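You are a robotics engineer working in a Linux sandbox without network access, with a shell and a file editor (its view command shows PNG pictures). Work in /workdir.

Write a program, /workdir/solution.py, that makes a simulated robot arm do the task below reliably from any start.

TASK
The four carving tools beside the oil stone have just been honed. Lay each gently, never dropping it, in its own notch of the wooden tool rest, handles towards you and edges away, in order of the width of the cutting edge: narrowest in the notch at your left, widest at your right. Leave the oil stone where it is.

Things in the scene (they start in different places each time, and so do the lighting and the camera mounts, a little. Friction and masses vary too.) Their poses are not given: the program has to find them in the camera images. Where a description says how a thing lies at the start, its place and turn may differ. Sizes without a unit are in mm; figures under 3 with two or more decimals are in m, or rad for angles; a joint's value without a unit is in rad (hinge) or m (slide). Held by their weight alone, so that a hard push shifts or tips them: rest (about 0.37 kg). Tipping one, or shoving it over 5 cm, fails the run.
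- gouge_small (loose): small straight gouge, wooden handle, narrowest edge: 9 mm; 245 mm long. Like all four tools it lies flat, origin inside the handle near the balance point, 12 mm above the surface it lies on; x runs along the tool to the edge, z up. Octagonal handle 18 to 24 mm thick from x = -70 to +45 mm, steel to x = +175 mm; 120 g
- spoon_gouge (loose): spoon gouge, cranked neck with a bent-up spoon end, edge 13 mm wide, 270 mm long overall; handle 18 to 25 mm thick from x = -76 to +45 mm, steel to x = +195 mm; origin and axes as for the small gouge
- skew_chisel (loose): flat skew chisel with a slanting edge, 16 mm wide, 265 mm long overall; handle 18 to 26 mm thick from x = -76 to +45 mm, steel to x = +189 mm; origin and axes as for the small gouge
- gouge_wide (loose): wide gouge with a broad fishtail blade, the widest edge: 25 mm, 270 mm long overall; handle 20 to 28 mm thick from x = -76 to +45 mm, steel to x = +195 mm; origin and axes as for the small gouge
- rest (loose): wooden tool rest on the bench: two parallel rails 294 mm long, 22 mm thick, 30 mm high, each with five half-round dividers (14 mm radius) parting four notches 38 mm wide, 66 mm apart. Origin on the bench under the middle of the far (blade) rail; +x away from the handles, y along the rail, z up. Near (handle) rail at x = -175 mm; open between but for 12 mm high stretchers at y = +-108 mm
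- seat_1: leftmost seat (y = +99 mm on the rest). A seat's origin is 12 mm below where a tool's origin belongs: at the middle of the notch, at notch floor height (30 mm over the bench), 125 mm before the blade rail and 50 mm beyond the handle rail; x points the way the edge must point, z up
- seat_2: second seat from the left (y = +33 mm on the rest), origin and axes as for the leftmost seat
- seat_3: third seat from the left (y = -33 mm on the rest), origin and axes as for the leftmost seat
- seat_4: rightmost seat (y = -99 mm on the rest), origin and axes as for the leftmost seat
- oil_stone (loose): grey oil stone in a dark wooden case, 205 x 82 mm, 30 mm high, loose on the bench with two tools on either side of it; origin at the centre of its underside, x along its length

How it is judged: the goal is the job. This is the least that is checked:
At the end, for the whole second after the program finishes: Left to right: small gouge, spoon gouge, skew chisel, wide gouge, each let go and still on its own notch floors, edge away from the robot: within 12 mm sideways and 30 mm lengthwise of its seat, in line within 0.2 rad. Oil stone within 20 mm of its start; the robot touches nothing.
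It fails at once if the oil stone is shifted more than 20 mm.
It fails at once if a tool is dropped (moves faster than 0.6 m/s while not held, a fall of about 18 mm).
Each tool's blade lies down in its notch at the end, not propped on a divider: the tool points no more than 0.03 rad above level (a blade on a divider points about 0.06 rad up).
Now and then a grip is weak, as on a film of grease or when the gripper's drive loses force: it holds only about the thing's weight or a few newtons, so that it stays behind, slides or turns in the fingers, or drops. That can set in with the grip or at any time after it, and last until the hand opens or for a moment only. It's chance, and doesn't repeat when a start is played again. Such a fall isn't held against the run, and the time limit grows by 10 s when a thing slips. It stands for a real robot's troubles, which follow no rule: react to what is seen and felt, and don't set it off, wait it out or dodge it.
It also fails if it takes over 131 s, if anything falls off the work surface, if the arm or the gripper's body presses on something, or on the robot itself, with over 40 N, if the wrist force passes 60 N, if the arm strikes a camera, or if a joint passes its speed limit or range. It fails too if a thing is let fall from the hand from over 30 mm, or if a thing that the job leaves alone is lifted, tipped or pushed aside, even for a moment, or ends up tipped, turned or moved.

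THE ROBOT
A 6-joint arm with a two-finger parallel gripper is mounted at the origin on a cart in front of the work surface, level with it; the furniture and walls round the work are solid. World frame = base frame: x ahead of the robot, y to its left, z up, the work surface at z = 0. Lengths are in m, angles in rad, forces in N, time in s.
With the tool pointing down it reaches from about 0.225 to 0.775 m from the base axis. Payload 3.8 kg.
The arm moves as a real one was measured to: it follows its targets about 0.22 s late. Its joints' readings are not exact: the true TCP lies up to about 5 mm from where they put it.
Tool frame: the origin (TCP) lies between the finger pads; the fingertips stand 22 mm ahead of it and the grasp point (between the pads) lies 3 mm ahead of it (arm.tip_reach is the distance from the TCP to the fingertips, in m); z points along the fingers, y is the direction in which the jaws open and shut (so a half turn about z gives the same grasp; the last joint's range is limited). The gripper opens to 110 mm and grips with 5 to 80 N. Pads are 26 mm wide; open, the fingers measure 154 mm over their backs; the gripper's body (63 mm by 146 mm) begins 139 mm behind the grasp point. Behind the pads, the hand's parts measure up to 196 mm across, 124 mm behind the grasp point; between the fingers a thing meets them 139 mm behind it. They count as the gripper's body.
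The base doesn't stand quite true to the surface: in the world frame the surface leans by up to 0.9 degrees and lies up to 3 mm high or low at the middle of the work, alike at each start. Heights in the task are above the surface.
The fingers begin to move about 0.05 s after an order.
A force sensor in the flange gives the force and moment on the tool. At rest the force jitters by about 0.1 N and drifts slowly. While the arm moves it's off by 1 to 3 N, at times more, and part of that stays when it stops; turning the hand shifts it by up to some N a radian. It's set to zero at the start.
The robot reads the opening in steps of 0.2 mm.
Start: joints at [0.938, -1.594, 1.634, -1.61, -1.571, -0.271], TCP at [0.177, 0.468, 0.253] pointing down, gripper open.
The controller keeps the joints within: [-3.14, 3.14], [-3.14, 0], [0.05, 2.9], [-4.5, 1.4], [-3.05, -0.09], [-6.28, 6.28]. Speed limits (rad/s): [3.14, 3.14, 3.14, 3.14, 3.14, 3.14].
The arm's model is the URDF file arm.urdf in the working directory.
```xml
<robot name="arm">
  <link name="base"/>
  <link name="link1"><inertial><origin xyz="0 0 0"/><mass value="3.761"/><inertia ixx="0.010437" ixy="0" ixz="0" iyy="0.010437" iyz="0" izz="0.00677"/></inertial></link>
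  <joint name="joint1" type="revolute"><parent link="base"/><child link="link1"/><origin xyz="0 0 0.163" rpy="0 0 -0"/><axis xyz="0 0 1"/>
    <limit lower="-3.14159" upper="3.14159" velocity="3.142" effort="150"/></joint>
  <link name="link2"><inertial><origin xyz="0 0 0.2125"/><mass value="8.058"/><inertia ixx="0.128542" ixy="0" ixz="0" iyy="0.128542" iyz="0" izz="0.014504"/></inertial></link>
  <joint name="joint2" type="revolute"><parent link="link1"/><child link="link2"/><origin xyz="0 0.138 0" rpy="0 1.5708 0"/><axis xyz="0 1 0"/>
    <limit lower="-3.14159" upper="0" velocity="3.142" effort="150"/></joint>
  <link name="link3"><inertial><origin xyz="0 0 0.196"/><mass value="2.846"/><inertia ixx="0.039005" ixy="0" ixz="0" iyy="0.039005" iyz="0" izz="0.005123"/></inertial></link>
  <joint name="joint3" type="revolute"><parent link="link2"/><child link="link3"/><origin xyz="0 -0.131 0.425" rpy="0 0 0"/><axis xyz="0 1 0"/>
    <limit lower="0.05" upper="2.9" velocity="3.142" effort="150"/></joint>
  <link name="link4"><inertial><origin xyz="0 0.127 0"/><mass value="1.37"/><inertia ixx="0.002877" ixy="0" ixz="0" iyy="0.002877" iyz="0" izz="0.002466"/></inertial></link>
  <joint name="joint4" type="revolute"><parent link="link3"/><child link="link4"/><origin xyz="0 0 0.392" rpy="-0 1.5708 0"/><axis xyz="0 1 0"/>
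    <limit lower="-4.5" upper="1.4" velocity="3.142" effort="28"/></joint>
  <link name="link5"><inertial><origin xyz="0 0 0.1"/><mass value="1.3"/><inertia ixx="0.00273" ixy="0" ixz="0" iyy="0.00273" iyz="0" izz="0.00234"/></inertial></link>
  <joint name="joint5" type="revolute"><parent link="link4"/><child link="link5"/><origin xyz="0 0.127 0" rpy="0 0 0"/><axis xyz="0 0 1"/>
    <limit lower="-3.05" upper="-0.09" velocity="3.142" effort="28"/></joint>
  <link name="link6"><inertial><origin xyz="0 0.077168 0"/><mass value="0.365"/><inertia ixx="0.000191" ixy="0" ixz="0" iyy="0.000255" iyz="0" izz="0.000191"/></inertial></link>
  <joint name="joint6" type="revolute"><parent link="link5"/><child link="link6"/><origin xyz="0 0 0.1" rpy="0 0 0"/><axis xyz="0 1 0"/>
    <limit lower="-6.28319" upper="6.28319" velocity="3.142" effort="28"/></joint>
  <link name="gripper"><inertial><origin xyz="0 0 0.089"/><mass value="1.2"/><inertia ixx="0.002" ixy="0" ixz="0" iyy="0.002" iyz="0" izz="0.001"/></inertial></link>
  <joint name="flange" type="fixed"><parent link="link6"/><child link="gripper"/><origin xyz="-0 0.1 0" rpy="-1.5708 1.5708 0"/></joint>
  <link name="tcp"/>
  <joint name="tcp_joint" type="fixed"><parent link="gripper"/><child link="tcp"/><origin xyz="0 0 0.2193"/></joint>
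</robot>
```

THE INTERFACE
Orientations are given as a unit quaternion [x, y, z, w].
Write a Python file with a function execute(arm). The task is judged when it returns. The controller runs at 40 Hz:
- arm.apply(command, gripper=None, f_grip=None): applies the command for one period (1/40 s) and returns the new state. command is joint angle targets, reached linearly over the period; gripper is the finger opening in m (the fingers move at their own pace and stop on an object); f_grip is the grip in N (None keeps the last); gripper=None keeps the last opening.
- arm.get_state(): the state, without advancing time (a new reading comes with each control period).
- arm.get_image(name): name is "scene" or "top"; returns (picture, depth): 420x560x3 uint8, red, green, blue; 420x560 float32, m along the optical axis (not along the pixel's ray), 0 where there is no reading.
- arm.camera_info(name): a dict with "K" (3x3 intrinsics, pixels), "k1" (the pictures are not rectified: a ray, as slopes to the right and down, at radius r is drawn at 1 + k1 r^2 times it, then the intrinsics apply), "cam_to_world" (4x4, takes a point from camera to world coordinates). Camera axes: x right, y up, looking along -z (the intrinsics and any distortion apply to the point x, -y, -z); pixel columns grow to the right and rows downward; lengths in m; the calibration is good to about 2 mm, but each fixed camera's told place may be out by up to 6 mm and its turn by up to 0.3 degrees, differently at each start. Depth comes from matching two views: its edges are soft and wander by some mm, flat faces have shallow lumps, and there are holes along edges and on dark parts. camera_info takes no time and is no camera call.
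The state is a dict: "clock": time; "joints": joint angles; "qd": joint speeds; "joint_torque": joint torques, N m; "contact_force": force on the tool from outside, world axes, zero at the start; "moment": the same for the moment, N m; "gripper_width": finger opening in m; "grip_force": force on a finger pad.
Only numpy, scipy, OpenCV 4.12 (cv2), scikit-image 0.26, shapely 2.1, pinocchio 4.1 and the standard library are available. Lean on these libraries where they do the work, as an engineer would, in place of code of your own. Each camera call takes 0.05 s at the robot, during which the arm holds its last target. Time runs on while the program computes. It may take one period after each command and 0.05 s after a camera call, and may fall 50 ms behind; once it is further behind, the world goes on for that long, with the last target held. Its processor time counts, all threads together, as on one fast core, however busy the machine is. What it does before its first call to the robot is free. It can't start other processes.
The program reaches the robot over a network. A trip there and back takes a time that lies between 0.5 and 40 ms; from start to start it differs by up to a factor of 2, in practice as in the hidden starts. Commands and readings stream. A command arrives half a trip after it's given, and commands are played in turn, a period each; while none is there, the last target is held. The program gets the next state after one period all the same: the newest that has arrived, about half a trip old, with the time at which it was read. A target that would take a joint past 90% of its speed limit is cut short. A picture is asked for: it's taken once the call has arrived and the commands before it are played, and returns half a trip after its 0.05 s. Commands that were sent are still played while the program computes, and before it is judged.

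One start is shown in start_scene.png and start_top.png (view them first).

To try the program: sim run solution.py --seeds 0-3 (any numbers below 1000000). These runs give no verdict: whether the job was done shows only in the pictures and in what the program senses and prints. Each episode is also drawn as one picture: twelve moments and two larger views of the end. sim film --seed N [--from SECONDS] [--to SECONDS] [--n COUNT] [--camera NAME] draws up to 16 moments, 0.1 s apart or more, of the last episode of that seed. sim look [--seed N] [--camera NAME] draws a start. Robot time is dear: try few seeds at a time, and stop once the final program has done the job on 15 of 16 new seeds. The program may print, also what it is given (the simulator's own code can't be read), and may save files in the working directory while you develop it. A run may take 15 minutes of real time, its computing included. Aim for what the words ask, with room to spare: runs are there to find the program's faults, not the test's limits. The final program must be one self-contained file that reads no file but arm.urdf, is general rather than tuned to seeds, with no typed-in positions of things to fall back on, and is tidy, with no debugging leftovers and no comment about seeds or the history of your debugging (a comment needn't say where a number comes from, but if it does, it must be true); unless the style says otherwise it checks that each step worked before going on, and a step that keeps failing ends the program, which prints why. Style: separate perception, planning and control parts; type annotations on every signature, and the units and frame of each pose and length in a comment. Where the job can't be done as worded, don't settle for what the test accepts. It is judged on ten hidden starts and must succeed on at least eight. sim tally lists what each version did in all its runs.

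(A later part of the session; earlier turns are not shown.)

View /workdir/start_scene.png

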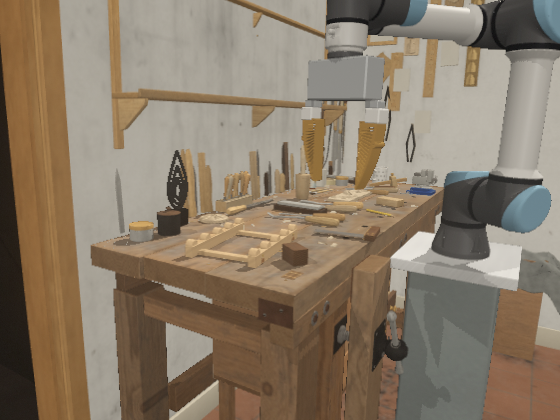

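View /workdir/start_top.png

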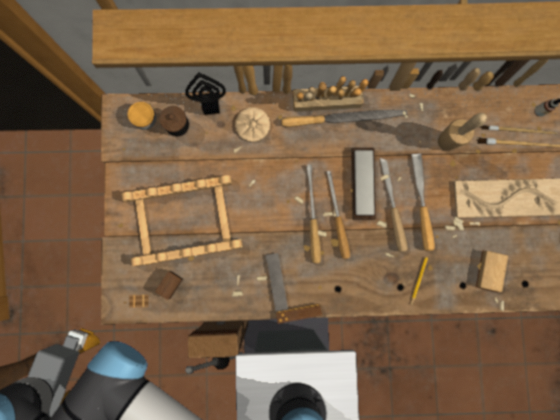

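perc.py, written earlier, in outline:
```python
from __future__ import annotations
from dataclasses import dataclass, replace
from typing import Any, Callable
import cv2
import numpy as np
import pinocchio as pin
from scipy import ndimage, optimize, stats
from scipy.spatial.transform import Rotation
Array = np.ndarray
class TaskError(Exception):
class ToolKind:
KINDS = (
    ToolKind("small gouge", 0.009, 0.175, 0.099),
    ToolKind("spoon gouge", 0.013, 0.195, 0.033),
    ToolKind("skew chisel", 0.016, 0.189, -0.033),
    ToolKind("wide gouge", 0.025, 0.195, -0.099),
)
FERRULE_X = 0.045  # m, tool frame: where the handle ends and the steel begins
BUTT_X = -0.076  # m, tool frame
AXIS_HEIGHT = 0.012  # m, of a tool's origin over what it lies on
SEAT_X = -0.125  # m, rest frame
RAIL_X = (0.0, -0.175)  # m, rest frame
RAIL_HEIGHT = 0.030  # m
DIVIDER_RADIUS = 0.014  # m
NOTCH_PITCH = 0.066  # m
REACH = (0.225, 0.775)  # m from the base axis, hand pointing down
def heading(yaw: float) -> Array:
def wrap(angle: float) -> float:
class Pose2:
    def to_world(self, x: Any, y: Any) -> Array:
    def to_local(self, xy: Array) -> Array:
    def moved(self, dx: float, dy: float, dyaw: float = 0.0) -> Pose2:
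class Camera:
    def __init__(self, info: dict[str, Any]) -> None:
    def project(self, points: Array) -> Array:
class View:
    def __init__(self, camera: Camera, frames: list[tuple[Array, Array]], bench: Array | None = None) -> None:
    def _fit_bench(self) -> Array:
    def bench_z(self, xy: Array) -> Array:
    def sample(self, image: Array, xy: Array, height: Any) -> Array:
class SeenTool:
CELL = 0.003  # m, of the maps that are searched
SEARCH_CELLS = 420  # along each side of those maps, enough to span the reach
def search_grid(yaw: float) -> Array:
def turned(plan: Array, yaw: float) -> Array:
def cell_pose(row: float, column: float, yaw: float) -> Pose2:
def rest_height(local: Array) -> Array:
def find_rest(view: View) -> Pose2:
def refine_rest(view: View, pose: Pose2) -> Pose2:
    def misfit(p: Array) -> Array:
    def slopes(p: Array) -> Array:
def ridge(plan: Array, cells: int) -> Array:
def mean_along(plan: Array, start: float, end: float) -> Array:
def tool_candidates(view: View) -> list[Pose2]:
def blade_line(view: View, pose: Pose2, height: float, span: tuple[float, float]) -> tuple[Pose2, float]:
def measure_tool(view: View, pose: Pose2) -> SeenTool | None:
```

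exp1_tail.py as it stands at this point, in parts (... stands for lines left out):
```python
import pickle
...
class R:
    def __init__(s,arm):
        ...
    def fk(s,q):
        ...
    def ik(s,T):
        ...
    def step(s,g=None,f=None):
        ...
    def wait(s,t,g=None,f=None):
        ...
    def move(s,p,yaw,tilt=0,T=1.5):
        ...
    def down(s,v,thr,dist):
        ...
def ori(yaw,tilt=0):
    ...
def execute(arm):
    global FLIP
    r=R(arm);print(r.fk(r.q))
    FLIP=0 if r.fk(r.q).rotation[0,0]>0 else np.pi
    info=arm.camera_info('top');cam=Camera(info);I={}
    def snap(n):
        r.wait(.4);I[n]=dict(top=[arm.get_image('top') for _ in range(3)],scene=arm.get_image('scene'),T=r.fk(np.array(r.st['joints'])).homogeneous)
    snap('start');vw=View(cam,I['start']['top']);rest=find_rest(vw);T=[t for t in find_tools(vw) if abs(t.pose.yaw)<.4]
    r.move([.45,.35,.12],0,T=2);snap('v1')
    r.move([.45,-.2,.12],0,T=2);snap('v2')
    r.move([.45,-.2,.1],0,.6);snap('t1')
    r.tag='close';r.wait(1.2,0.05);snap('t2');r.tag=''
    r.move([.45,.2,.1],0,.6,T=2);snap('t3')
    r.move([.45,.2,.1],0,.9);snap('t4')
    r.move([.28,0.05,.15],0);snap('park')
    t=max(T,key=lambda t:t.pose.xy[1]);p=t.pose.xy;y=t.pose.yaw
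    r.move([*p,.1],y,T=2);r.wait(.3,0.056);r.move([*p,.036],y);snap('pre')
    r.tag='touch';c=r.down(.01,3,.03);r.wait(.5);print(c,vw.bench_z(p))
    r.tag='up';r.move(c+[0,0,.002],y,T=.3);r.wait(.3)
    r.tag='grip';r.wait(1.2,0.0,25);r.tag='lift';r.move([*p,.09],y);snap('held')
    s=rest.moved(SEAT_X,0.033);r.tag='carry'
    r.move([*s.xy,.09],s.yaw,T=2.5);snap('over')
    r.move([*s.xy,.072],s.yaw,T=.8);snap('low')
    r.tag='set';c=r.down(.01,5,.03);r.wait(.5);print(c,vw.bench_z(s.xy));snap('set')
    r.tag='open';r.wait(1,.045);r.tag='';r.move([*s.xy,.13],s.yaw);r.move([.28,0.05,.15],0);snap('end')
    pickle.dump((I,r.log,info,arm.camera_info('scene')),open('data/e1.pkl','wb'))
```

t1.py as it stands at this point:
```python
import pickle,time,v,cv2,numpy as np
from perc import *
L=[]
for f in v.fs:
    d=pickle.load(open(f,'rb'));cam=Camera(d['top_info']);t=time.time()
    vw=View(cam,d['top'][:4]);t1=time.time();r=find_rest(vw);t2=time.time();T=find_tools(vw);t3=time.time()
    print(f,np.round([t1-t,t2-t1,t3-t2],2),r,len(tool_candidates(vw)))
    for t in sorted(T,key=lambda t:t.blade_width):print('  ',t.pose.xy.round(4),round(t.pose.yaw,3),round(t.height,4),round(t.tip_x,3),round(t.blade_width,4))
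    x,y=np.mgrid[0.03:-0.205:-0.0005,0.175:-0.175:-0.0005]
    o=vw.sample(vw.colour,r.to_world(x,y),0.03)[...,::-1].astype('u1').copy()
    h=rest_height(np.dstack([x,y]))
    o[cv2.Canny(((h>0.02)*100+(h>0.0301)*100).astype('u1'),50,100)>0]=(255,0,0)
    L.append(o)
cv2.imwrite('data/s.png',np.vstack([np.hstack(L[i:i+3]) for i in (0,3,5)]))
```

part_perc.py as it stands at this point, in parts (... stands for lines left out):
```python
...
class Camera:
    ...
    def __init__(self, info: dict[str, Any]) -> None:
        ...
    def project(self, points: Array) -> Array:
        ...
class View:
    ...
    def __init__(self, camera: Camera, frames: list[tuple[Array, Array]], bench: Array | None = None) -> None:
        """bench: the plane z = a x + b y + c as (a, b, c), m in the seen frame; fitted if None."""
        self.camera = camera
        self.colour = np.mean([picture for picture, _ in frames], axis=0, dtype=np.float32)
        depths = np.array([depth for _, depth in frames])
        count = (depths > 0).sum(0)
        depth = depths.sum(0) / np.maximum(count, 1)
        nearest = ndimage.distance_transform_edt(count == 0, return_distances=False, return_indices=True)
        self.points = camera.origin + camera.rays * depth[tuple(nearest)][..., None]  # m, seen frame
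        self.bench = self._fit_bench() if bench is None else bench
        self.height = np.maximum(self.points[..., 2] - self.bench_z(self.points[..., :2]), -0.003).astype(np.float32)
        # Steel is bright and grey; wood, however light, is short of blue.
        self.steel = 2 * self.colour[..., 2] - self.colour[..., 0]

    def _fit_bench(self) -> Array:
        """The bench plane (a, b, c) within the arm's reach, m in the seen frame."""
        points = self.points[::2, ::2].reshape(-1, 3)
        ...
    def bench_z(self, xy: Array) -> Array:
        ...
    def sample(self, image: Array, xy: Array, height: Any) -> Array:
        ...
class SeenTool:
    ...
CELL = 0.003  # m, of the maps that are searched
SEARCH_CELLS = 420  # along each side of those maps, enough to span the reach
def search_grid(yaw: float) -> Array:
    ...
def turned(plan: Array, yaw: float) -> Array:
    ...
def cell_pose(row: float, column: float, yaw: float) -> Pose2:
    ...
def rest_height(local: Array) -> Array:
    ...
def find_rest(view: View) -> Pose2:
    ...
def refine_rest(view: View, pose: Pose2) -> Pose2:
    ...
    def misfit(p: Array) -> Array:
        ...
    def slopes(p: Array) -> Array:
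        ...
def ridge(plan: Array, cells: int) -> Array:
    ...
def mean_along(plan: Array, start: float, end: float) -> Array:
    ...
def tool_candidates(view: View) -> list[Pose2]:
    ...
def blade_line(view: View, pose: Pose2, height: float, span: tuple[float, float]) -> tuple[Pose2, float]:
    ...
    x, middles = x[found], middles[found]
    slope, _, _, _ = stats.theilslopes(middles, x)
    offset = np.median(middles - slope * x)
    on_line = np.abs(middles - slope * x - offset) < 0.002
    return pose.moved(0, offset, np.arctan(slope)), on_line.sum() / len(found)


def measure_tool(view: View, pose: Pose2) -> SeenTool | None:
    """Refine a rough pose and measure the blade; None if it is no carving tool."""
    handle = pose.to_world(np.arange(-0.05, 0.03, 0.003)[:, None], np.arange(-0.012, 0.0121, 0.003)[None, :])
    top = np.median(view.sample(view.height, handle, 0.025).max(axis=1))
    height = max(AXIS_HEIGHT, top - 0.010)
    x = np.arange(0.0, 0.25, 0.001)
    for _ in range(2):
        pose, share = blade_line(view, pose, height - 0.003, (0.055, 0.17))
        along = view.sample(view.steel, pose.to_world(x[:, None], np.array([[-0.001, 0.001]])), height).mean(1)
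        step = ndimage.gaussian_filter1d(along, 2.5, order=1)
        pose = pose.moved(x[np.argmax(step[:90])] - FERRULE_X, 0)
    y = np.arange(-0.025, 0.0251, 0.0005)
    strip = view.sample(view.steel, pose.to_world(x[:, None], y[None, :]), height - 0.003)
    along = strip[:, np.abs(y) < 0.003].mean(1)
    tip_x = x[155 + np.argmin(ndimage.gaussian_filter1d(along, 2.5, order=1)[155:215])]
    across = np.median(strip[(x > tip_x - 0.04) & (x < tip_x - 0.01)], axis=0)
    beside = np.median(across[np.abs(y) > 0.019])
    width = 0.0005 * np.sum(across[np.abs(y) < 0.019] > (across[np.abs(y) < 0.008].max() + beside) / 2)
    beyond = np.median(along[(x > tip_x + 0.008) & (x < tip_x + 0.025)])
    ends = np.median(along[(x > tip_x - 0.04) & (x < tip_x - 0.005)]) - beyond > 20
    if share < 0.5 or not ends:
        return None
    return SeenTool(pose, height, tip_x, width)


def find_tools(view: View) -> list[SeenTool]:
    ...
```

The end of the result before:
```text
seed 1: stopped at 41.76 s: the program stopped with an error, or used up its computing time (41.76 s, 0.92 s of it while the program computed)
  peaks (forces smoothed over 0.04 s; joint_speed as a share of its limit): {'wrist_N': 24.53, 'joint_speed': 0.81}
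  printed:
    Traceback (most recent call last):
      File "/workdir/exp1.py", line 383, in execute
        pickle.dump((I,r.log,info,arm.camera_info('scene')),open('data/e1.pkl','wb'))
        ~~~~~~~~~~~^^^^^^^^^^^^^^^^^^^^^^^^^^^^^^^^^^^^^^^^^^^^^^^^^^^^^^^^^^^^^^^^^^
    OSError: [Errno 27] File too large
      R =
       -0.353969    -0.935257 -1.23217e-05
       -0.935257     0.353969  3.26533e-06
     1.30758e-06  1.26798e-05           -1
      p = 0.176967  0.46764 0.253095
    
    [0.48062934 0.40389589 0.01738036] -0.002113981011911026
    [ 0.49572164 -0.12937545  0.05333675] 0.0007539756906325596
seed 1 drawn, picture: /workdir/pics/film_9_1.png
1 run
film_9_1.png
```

```bash
cd /workdir; ls -la data/e1.pkl data/g2*; cat > salv.py <<'E'
import pickle
class U(pickle._Unpickler): pass
u=U(open('data/e1.pkl','rb'))
try:u.load()
except Exception as e:print(repr(e))
for st in u.metastack:print([ (x if isinstance(x,str) else type(x).__name__) for x in st][:30])
st=u.metastack[1]
I={st[i]:st[i+1] for i in range(0,len(st)-1,2)}
pickle.dump(I,open('data/e1s.pkl','wb'))
E
python3 salv.py
```

View /workdir/pics/film_9_1.png

```text
-rw-r--r-- 1 agent agent 67108864 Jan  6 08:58 data/e1.pkl
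-rw-r--r-- 1 agent agent 26345230 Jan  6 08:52 data/g2_969.pkl
EOFError()
[]
['dict']
['start', 'dict', 'v1', 'dict', 'v2', 'dict', 't1', 'dict', 't2', 'dict', 't3', 'dict', 't4', 'dict', 'park', 'dict', 'pre', 'dict', 'held', 'dict', 'over', 'dict']
['top', 'list']
['ndarray', 'ndarray']
```

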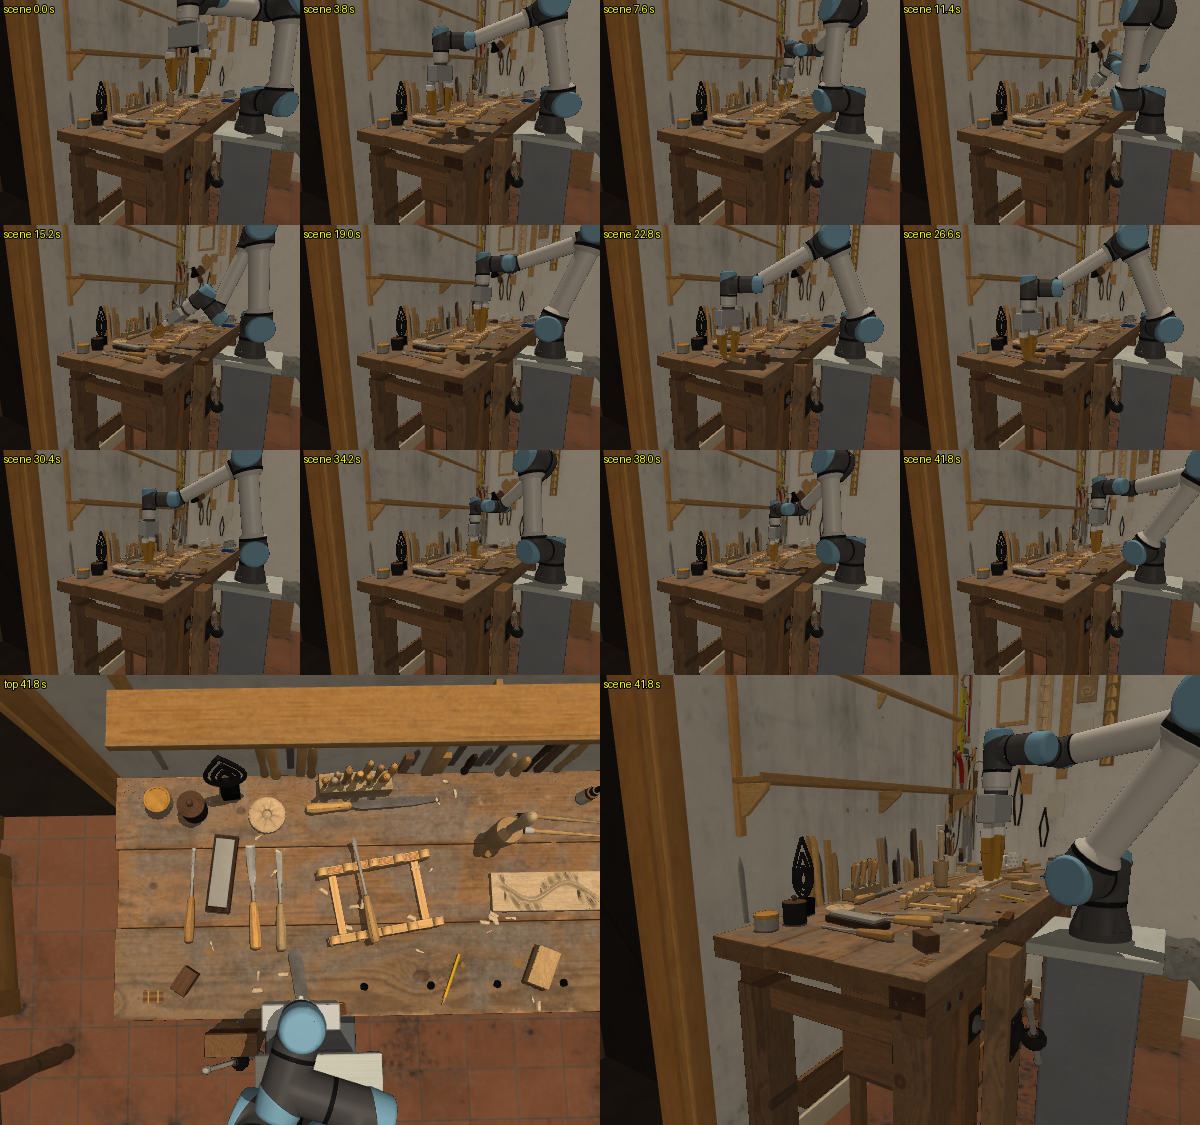

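```bash
cd /workdir; sed -i 's/u.metastack\[1\]/u.metastack[2]/' salv.py; python3 salv.py >/dev/null; cat > t2.py <<'E'
import pickle,v,cv2,numpy as np
from perc import *
I=pickle.load(open('data/e1s.pkl','rb'));d=pickle.load(open(v.fs[0],'rb'));cam=Camera(d['top_info'])
v0=View(cam,I['start']['top']);L=[]
for n in ['v1','v2','t1','t2','t3','t4','pre','held','over']:
    e=I[n];vw=View(cam,e['top'],v0.bench);T=e['T'];p=T[:3,3]
    x,y=np.mgrid[0.22:-0.13:-0.001,0.16:-0.16:-0.001];g=np.dstack([x,y])+p[:2]
    o=vw.sample(vw.colour,g,p[2])[...,::-1].astype('u1').copy();cv2.circle(o,(160,220),2,(255,0,0),-1)
    h=vw.sample(vw.height,g,p[2]);c=cv2.applyColorMap((h/.3*255).clip(0,255).astype('u1'),cv2.COLORMAP_TURBO)
    L.append(np.hstack([o,c]))
cv2.imwrite('data/s.png',np.vstack([np.hstack(L[i:i+3]) for i in (0,3,6)]))
L=[cv2.resize(I[n]['scene'][0][100:290,150:400,::-1],None,fx=3,fy=3,interpolation=cv2.INTER_CUBIC) for n in ('v1','pre','held','over')]
cv2.imwrite('data/m.png',np.vstack([np.hstack(L[:2]),np.hstack(L[2:])]))
E
python3 t2.py
```

View /workdir/data/s.png

View /workdir/data/m.png

```text
Traceback (most recent call last):
  File "/workdir/t2.py", line 6, in <module>
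    e=I[n];vw=View(cam,e['top'],v0.bench);T=e['T'];p=T[:3,3]
                       ~^^^^^^^
KeyError: 'top'
```

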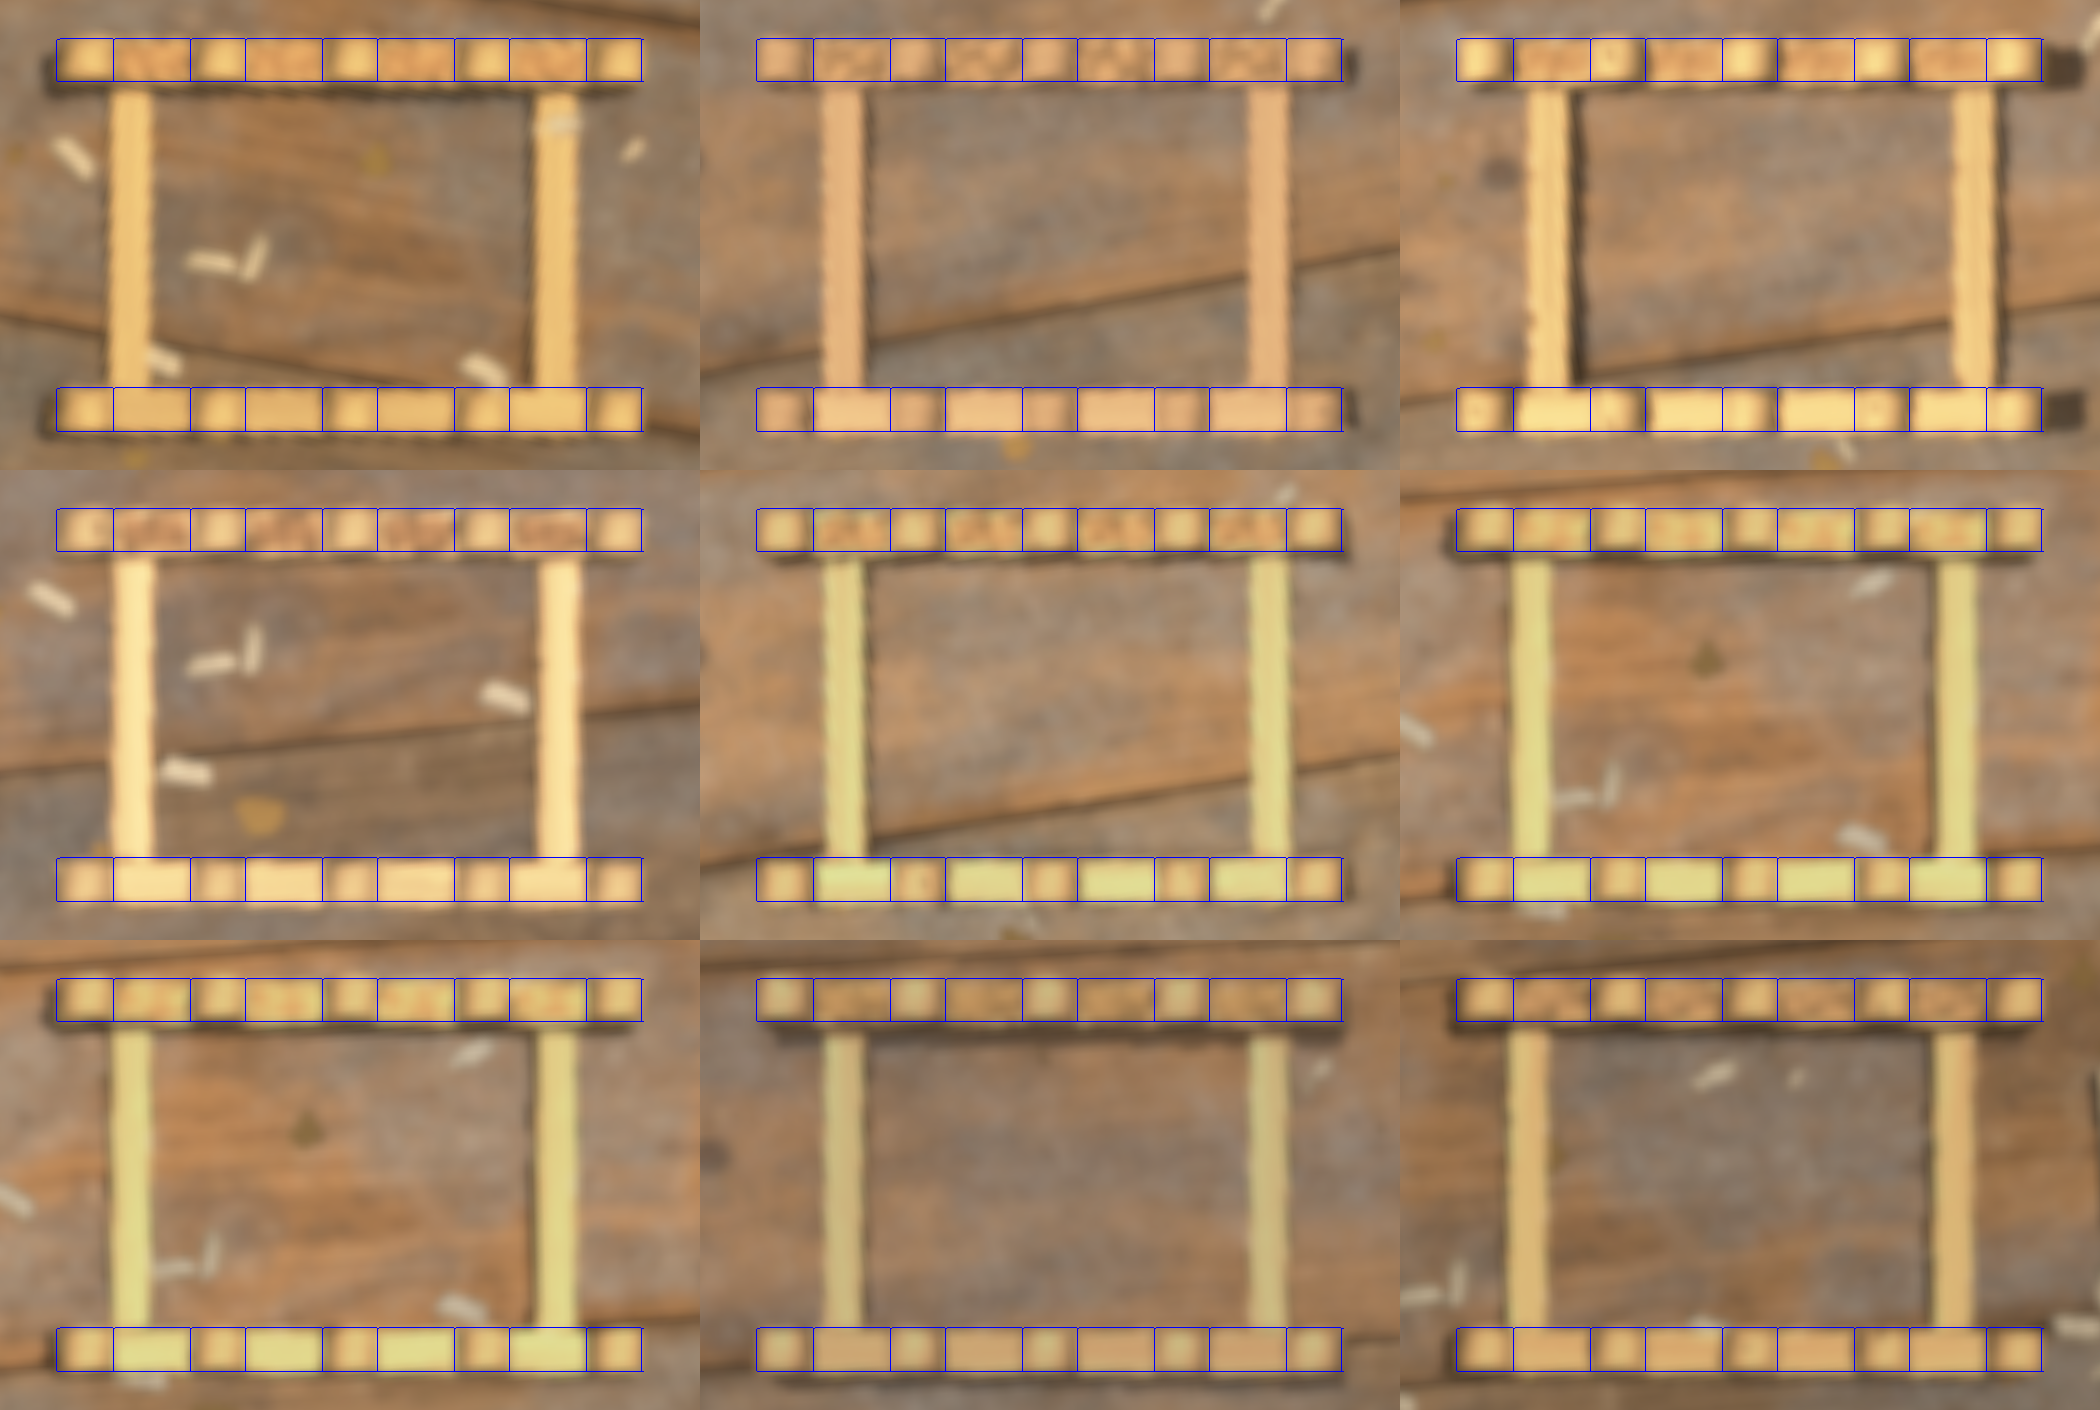

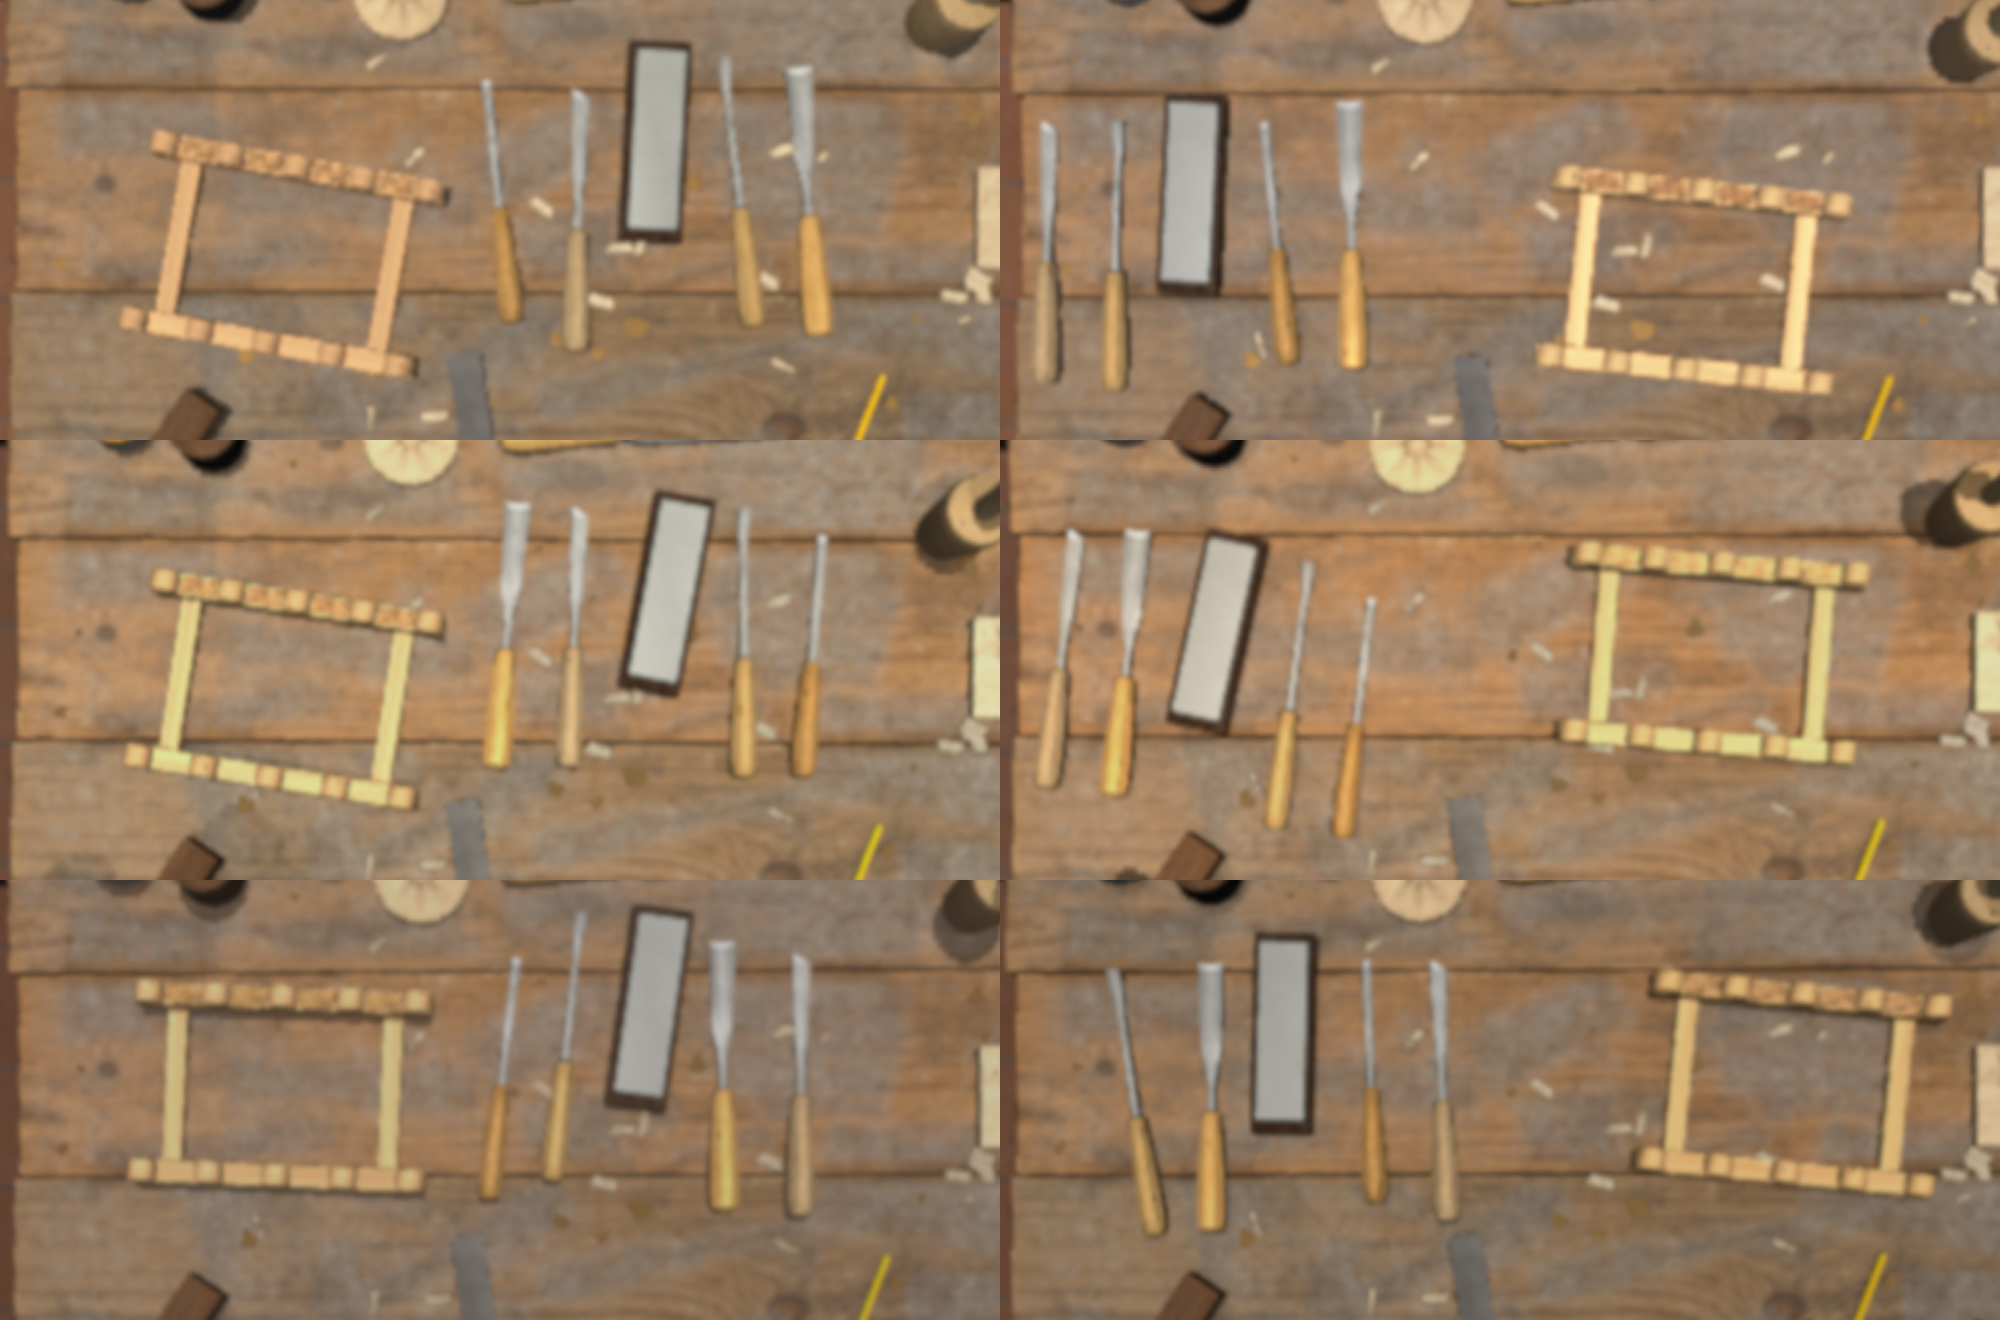

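```bash
cd /workdir; sed -i "s/'held','over'/'held','park'/" t2.py; python3 t2.py
```

View /workdir/data/s.png

View /workdir/data/m.png

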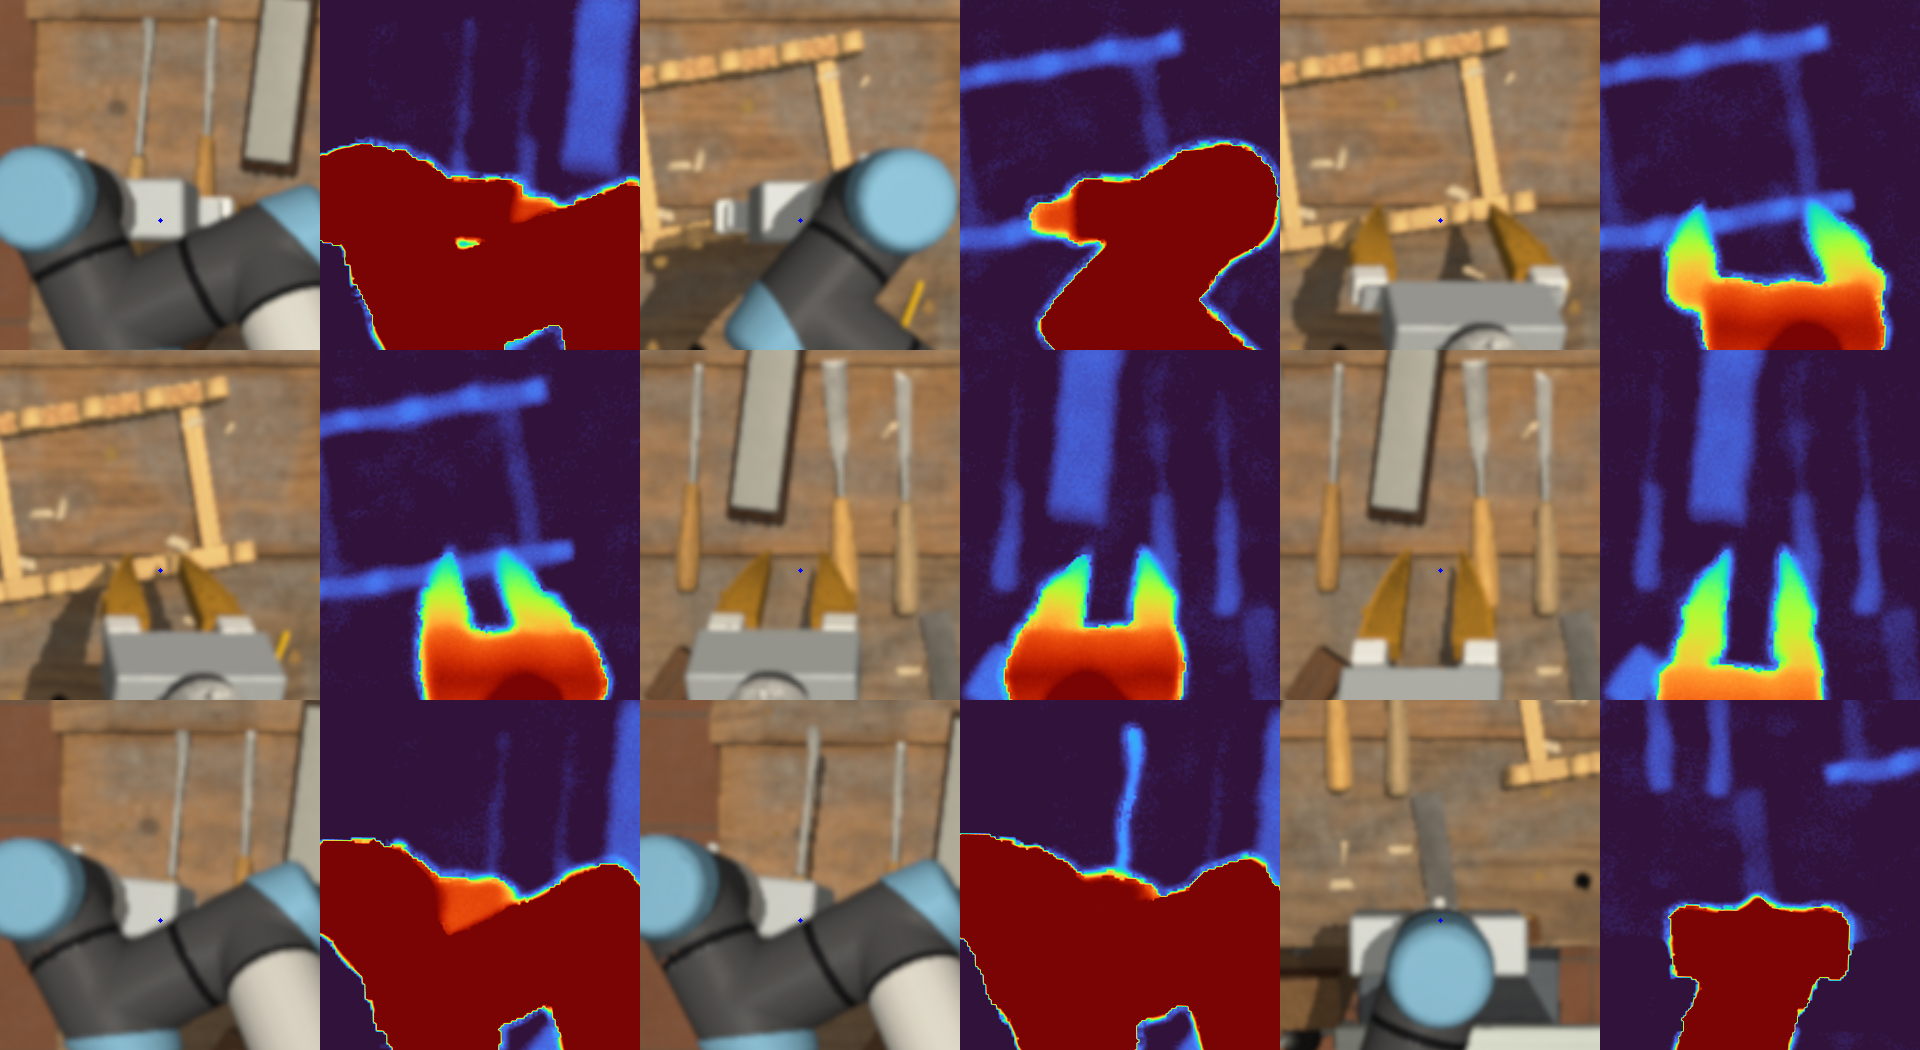

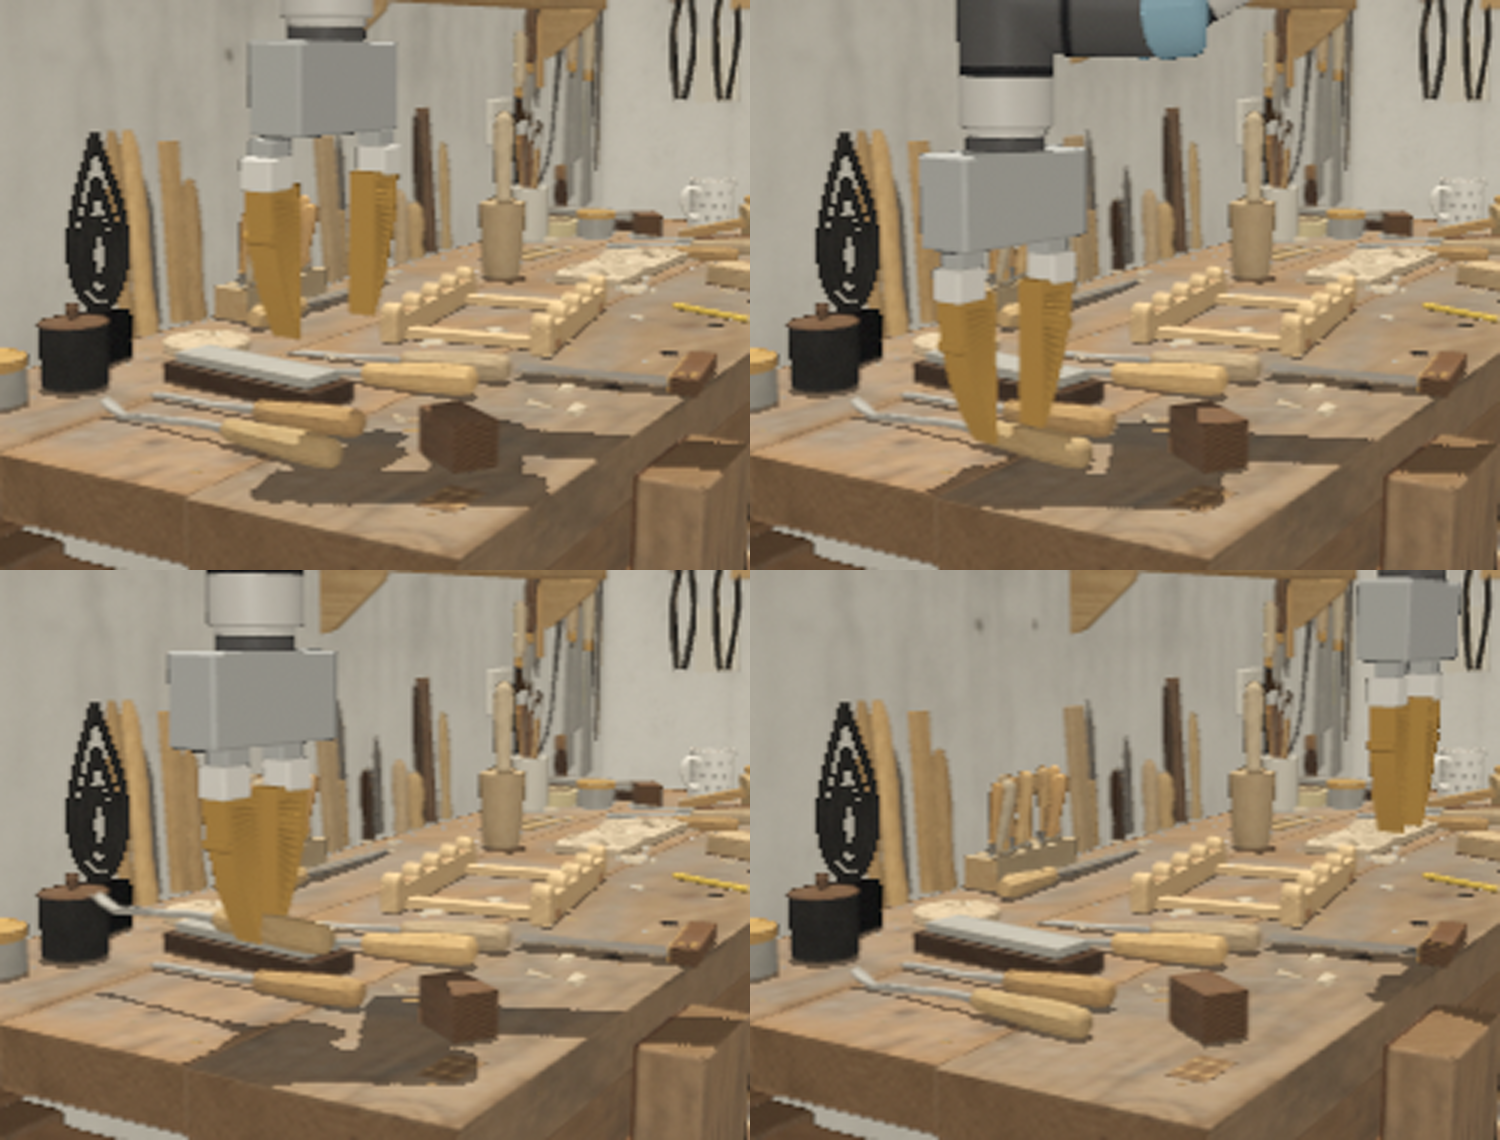

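```bash
cd /workdir; python3 - <<'E'
s=open('part_perc.py').read()
a=s.index('def measure_tool'); 
s=s[:a]+'''def handle_height(view: View, pose: Pose2) -> float:
    """Height, m, of the origin of a tool that lies at a rough pose."""
    grid = pose.to_world(np.arange(-0.03, 0.031, 0.003)[:, None], np.arange(-0.012, 0.0121, 0.003)[None, :])
    return max(AXIS_HEIGHT, float(np.median(view.sample(view.height, grid, 0.025).max(axis=1))) - 0.010)


def steel_step(view: View, pose: Pose2, height: float, span: tuple[float, float], sign: int) -> float:
    """Where within span (m along the tool) the steel begins (sign 1) or ends (sign -1), at a height, m."""
    x = np.arange(*span, 0.001)
    along = view.sample(view.steel, pose.to_world(x[:, None], np.array([[-0.002, 0, 0.002]])), height).mean(1)
    return float(x[np.argmax(sign * ndimage.gaussian_filter1d(along, 2.5, order=1))])


def measure_tool(view: View, pose: Pose2) -> SeenTool | None:
    """Refine a rough pose and measure the blade; None if it is no carving tool."""
    height = handle_height(view, pose)
    for _ in range(2):
        pose, share = blade_line(view, pose, height - BLADE_DIP, (0.055, 0.17))
        pose = pose.moved(steel_step(view, pose, height, (0.0, 0.09), 1) - FERRULE_X, 0)
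    tip_x = steel_step(view, pose, height - BLADE_DIP, (0.155, 0.215), -1)
    x, y = np.arange(tip_x - 0.04, tip_x - 0.01, 0.002), np.arange(-0.025, 0.0251, 0.0005)
    across = np.median(view.sample(view.steel, pose.to_world(x[:, None], y[None, :]), height - BLADE_DIP), axis=0)
    half = (across[np.abs(y) < 0.008].max() + np.median(across[np.abs(y) > 0.019])) / 2
    width = 0.0005 * np.sum(across[np.abs(y) < 0.019] > half)
    shaft = pose.to_world(np.arange(0.055, tip_x - 0.005, 0.002)[:, None], np.zeros((1, 1)))
    red, _, blue = np.median(view.sample(view.colour, shaft, height - BLADE_DIP), axis=(0, 1))
    if share < 0.5 or blue < 0.8 * red or blue < 1.25 * view.bench_blue:
        return None
    return SeenTool(pose, height, tip_x, width)


def find_tools(view: View) -> list[SeenTool]:
    """Every carving tool within reach whose blade can be made out."""
    tools: list[SeenTool] = []
    for rough in tool_candidates(view):
        tool = measure_tool(view, rough)
        if tool and all(np.linalg.norm(tool.pose.xy - other.pose.xy) > 0.015 for other in tools):
            tools.append(tool)
    return tools


def find_stray_handle(view: View, before: Array, known: list[SeenTool], last: SeenTool) -> SeenTool | None:
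    """A fallen tool whose blade is lost against what it lies on, found by its handle alone.

    before: picture of the lowest heights seen earlier, m. known: the other tools.
    last: the tool as it was last seen; it is taken to point the nearer way to that.
    """
    grid = search_grid(0.0)
    risen = view.sample((view.height - before) * (view.height < 0.09), grid, 0.035)
    radius = np.hypot(grid[..., 0], grid[..., 1])
    risen[(radius < REACH[0] + 0.1) | (radius > REACH[1])] = 0
    for tool in known:
        local = tool.pose.to_local(grid)
        risen[(np.abs(local[..., 1]) < 0.016) & (local[..., 0] > BUTT_X - 0.01) & (local[..., 0] < tool.tip_x)] = 0
    risen = np.clip(cv2.GaussianBlur(risen, (0, 0), 1.0), 0, 0.03)
    matches = []
    for yaw in last.pose.yaw + np.arange(-np.pi / 2, np.pi / 2, np.pi / 60):
        handle = np.clip(ridge(turned(risen, yaw), 7), -0.005, 0.018)
        scores = cv2.blur(mean_along(handle, BUTT_X, FERRULE_X), (3, 1))
        _, score, _, (column, row) = cv2.minMaxLoc(scores)
        matches.append((score, cell_pose(row, column, yaw)))
    score, pose = max(matches, key=lambda match: match[0])
    return replace(last, pose=pose, height=handle_height(view, pose)) if score > 0.009 else None


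def held_blade_height(view: View, pose: Pose2, height: float) -> float:
    """Height, m, of the blade of a tool that should be held level at this pose and height."""
    grid = pose.to_world(np.arange(0.115, 0.16, 0.002)[:, None], np.arange(-0.014, 0.0141, 0.001)[None, :])
    return float(np.median(view.sample(view.height, grid, height).max(axis=1)))


def held_tool_pose(view: View, pose: Pose2, height: float, tip_x: float) -> Pose2 | None:
    """True pose of a held tool expected at pose and height (m), from the blade that juts out under the hand."""
    for _ in range(2):
        pose, share = blade_line(view, pose, height - BLADE_DIP, (0.085, tip_x - 0.008))
    if share < 0.5:
        return None
    return pose.moved(steel_step(view, pose, height - BLADE_DIP, (tip_x - 0.035, tip_x + 0.035), -1) - tip_x, 0)


def hand_parts(opening: float) -> list[Array]:
    """Corners, m in the TCP frame, of convex parts that outline the hand at an opening, m."""
    parts = [[(x, y, z) for x in (-0.0315, 0.0315) for y in (-0.073, 0.073) for z in (-0.136, -0.2)]]
    for side in (-1, 1):
        parts.append([(x, side * (opening / 2 + y), z) for x in (-0.013, 0.013)
                      for z, thickness in ((0.022, 0.005), (-0.04, 0.026), (-0.136, 0.040)) for y in (0, thickness)])
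    return [np.array(part) for part in parts]


def find_hand(view: View, tcp: pin.SE3, opening: float) -> Array:
    """Shift (x, y), m, from where the joints put the tilted hand (tcp, robot frame) to where it is seen."""
    steps = np.arange(-0.14, 0.14, 0.001)
    grid = Pose2(tcp.translation[:2], 0.0).to_world(steps[:, None], steps[None, :])
    heights = view.sample(view.height, grid, tcp.translation[2] - view.bench_z(grid))
    top, bottom = ndimage.maximum_filter(heights, 15), ndimage.minimum_filter(heights, 15)
    outline = (heights > 0.06) & ((bottom > 0.06) | (heights > (top + bottom) / 2))
    drawing = np.zeros(heights.shape, np.uint8)
    for part in hand_parts(opening):
        rays = part @ tcp.rotation.T + tcp.translation - view.camera.origin
        xy = view.camera.origin[:2] + rays[:, :2] / rays[:, 2:] * (tcp.translation[2] - view.camera.origin[2])
        cells = np.round((xy - grid[0, 0]) / 0.001).astype(np.int32)
        cv2.fillConvexPoly(drawing, cv2.convexHull(cells[:, ::-1].copy()), 1)
    margin = 25  # cells of 1 mm
    scores = cv2.matchTemplate(outline.astype(np.float32), drawing[margin:-margin, margin:-margin].astype(np.float32),
                               cv2.TM_CCOEFF_NORMED)
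    _, score, _, (column, row) = cv2.minMaxLoc(scores)
    if score < 0.75:
        raise TaskError("the hand is not to be seen where the joints put it")
    return (np.array([row, column]) - margin) * 0.001


'''
s=s.replace('''self.colour[..., 0]

''','''self.colour[..., 0]
        in_reach = np.hypot(self.points[..., 0], self.points[..., 1]) < REACH[1]
        self.bench_blue = float(np.median(self.colour[..., 2][in_reach & (np.abs(self.height) < 0.002)]))

''',1)
open('part_perc.py','w').write(s)
h=open('part_head.py').read()
h=h.replace("SEAT_X =","BLADE_DIP = 0.003  # m, by which the blade of a lying tool is lower than its origin\nSEAT_X =")
open('part_head.py','w').write(h)
E
cat part_head.py part_perc.py > perc.py; python3 t1.py | cut -c1-60
cat > t3.py <<'E'
import pickle,v,cv2,numpy as np
from perc import *
I=pickle.load(open('data/e1s.pkl','rb'));d=pickle.load(open(v.fs[0],'rb'));cam=Camera(d['top_info'])
v0=View(cam,I['start']['top'])
for n,o in (('t1',.11),('t2',.05),('t3',.05),('t4',.05)):
    print(n,find_hand(View(cam,I[n]['top'],v0.bench),pin.SE3(I[n]['T']),o))
vw=View(cam,I['held']['top'],v0.bench);p=Pose2(I['held']['T'][:2,3],-.095)
print(p,held_blade_height(vw,p,.083),held_tool_pose(vw,p,.083,.196))
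E
python3 t3.py
```

```text
data/g0_926.pkl [0.03 0.44 0.41] Pose2(xy=array([ 0.62454581
   [0.503  0.3271] -0.049 0.012 0.174 0.009
   [0.4806 0.4041] -0.095 0.0131 0.196 0.0095
   [0.484  0.0957] 0.018 0.012 0.182 0.017
   [0.4878 0.1619] 0.06 0.0153 0.192 0.0245
data/g1_925.pkl [0.03 0.43 0.38] Pose2(xy=array([0.60090216,
   [0.5178 0.0167] 0.101 0.0131 0.174 0.0105
   [ 0.5186 -0.2259] 0.124 0.012 0.196 0.011
   [ 0.4966 -0.0565] -0.019 0.0132 0.183 0.0165
   [ 0.5101 -0.2896] 0.059 0.014 0.193 0.025
data/g2_969.pkl [0.02 0.45 0.36] Pose2(xy=array([0.6217711 ,
   [ 0.49   -0.2335] -0.024 0.0122 0.196 0.01
   [ 0.521  -0.0033] -0.136 0.012 0.173 0.011
   [0.5287 0.0666] -0.14 0.012 0.183 0.0175
   [ 0.5039 -0.1654] -0.174 0.0128 0.193 0.0235
data/g3_982.pkl [0.02 0.38 0.36] Pose2(xy=array([ 0.57719449
   [0.477  0.2397] 0.101 0.012 0.174 0.0095
   [0.454  0.4081] -0.03 0.0148 0.196 0.01
   [0.465  0.4769] -0.024 0.012 0.182 0.018
   [0.477  0.1685] 0.016 0.012 0.193 0.024
data/g4_995.pkl [0.02 0.38 0.37] Pose2(xy=array([0.60716544,
   [ 0.5037 -0.2893] -0.084 0.012 0.173 0.0095
   [ 0.508  -0.2257] 0.01 0.012 0.196 0.011
   [ 0.52   -0.0515] -0.049 0.012 0.183 0.0165
   [0.518  0.0187] -0.088 0.0136 0.192 0.0235
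data/g5_1008.pkl [0.02 0.35 0.36] Pose2(xy=array([ 0.6421887
   [0.4552 0.2385] -0.14 0.0127 0.197 0.01
   [0.4419 0.1702] -0.123 0.012 0.174 0.011
   [0.4995 0.4682] -0.123 0.012 0.182 0.0175
   [0.4892 0.3993] -0.075 0.0126 0.193 0.0235
data/g6_1021.pkl [0.02 0.35 0.3 ] Pose2(xy=array([0.64924004
   [ 0.5442 -0.0392] -0.108 0.0124 0.195 0.01
   [0.5206 0.0242] -0.117 0.012 0.173 0.01
   [ 0.51   -0.2777] -0.004 0.016 0.181 0.017
   [ 0.515 -0.201] 0.0 0.013 0.193 0.023
data/g7_1034.pkl [0.02 0.37 0.36] Pose2(xy=array([ 0.6517673
   [0.4885 0.3785] 0.146 0.0126 0.196 0.009
   [0.518  0.1477] 0.039 0.012 0.173 0.0095
   [0.505  0.0766] 0.033 0.0133 0.183 0.0165
   [0.495  0.3087] 0.007 0.0129 0.192 0.022
t1 [-0.009  0.003]
t2 [-0.004  0.003]
t3 [-0.005  0.006]
t4 [-0.006  0.006]
Pose2(xy=array([0.48048554, 0.40388354]), yaw=-0.095) 0.055745016783475876 Pose2(xy=array([0.48130368, 0.41246965]), yaw=np.float64(-0.11285524513955236))
```

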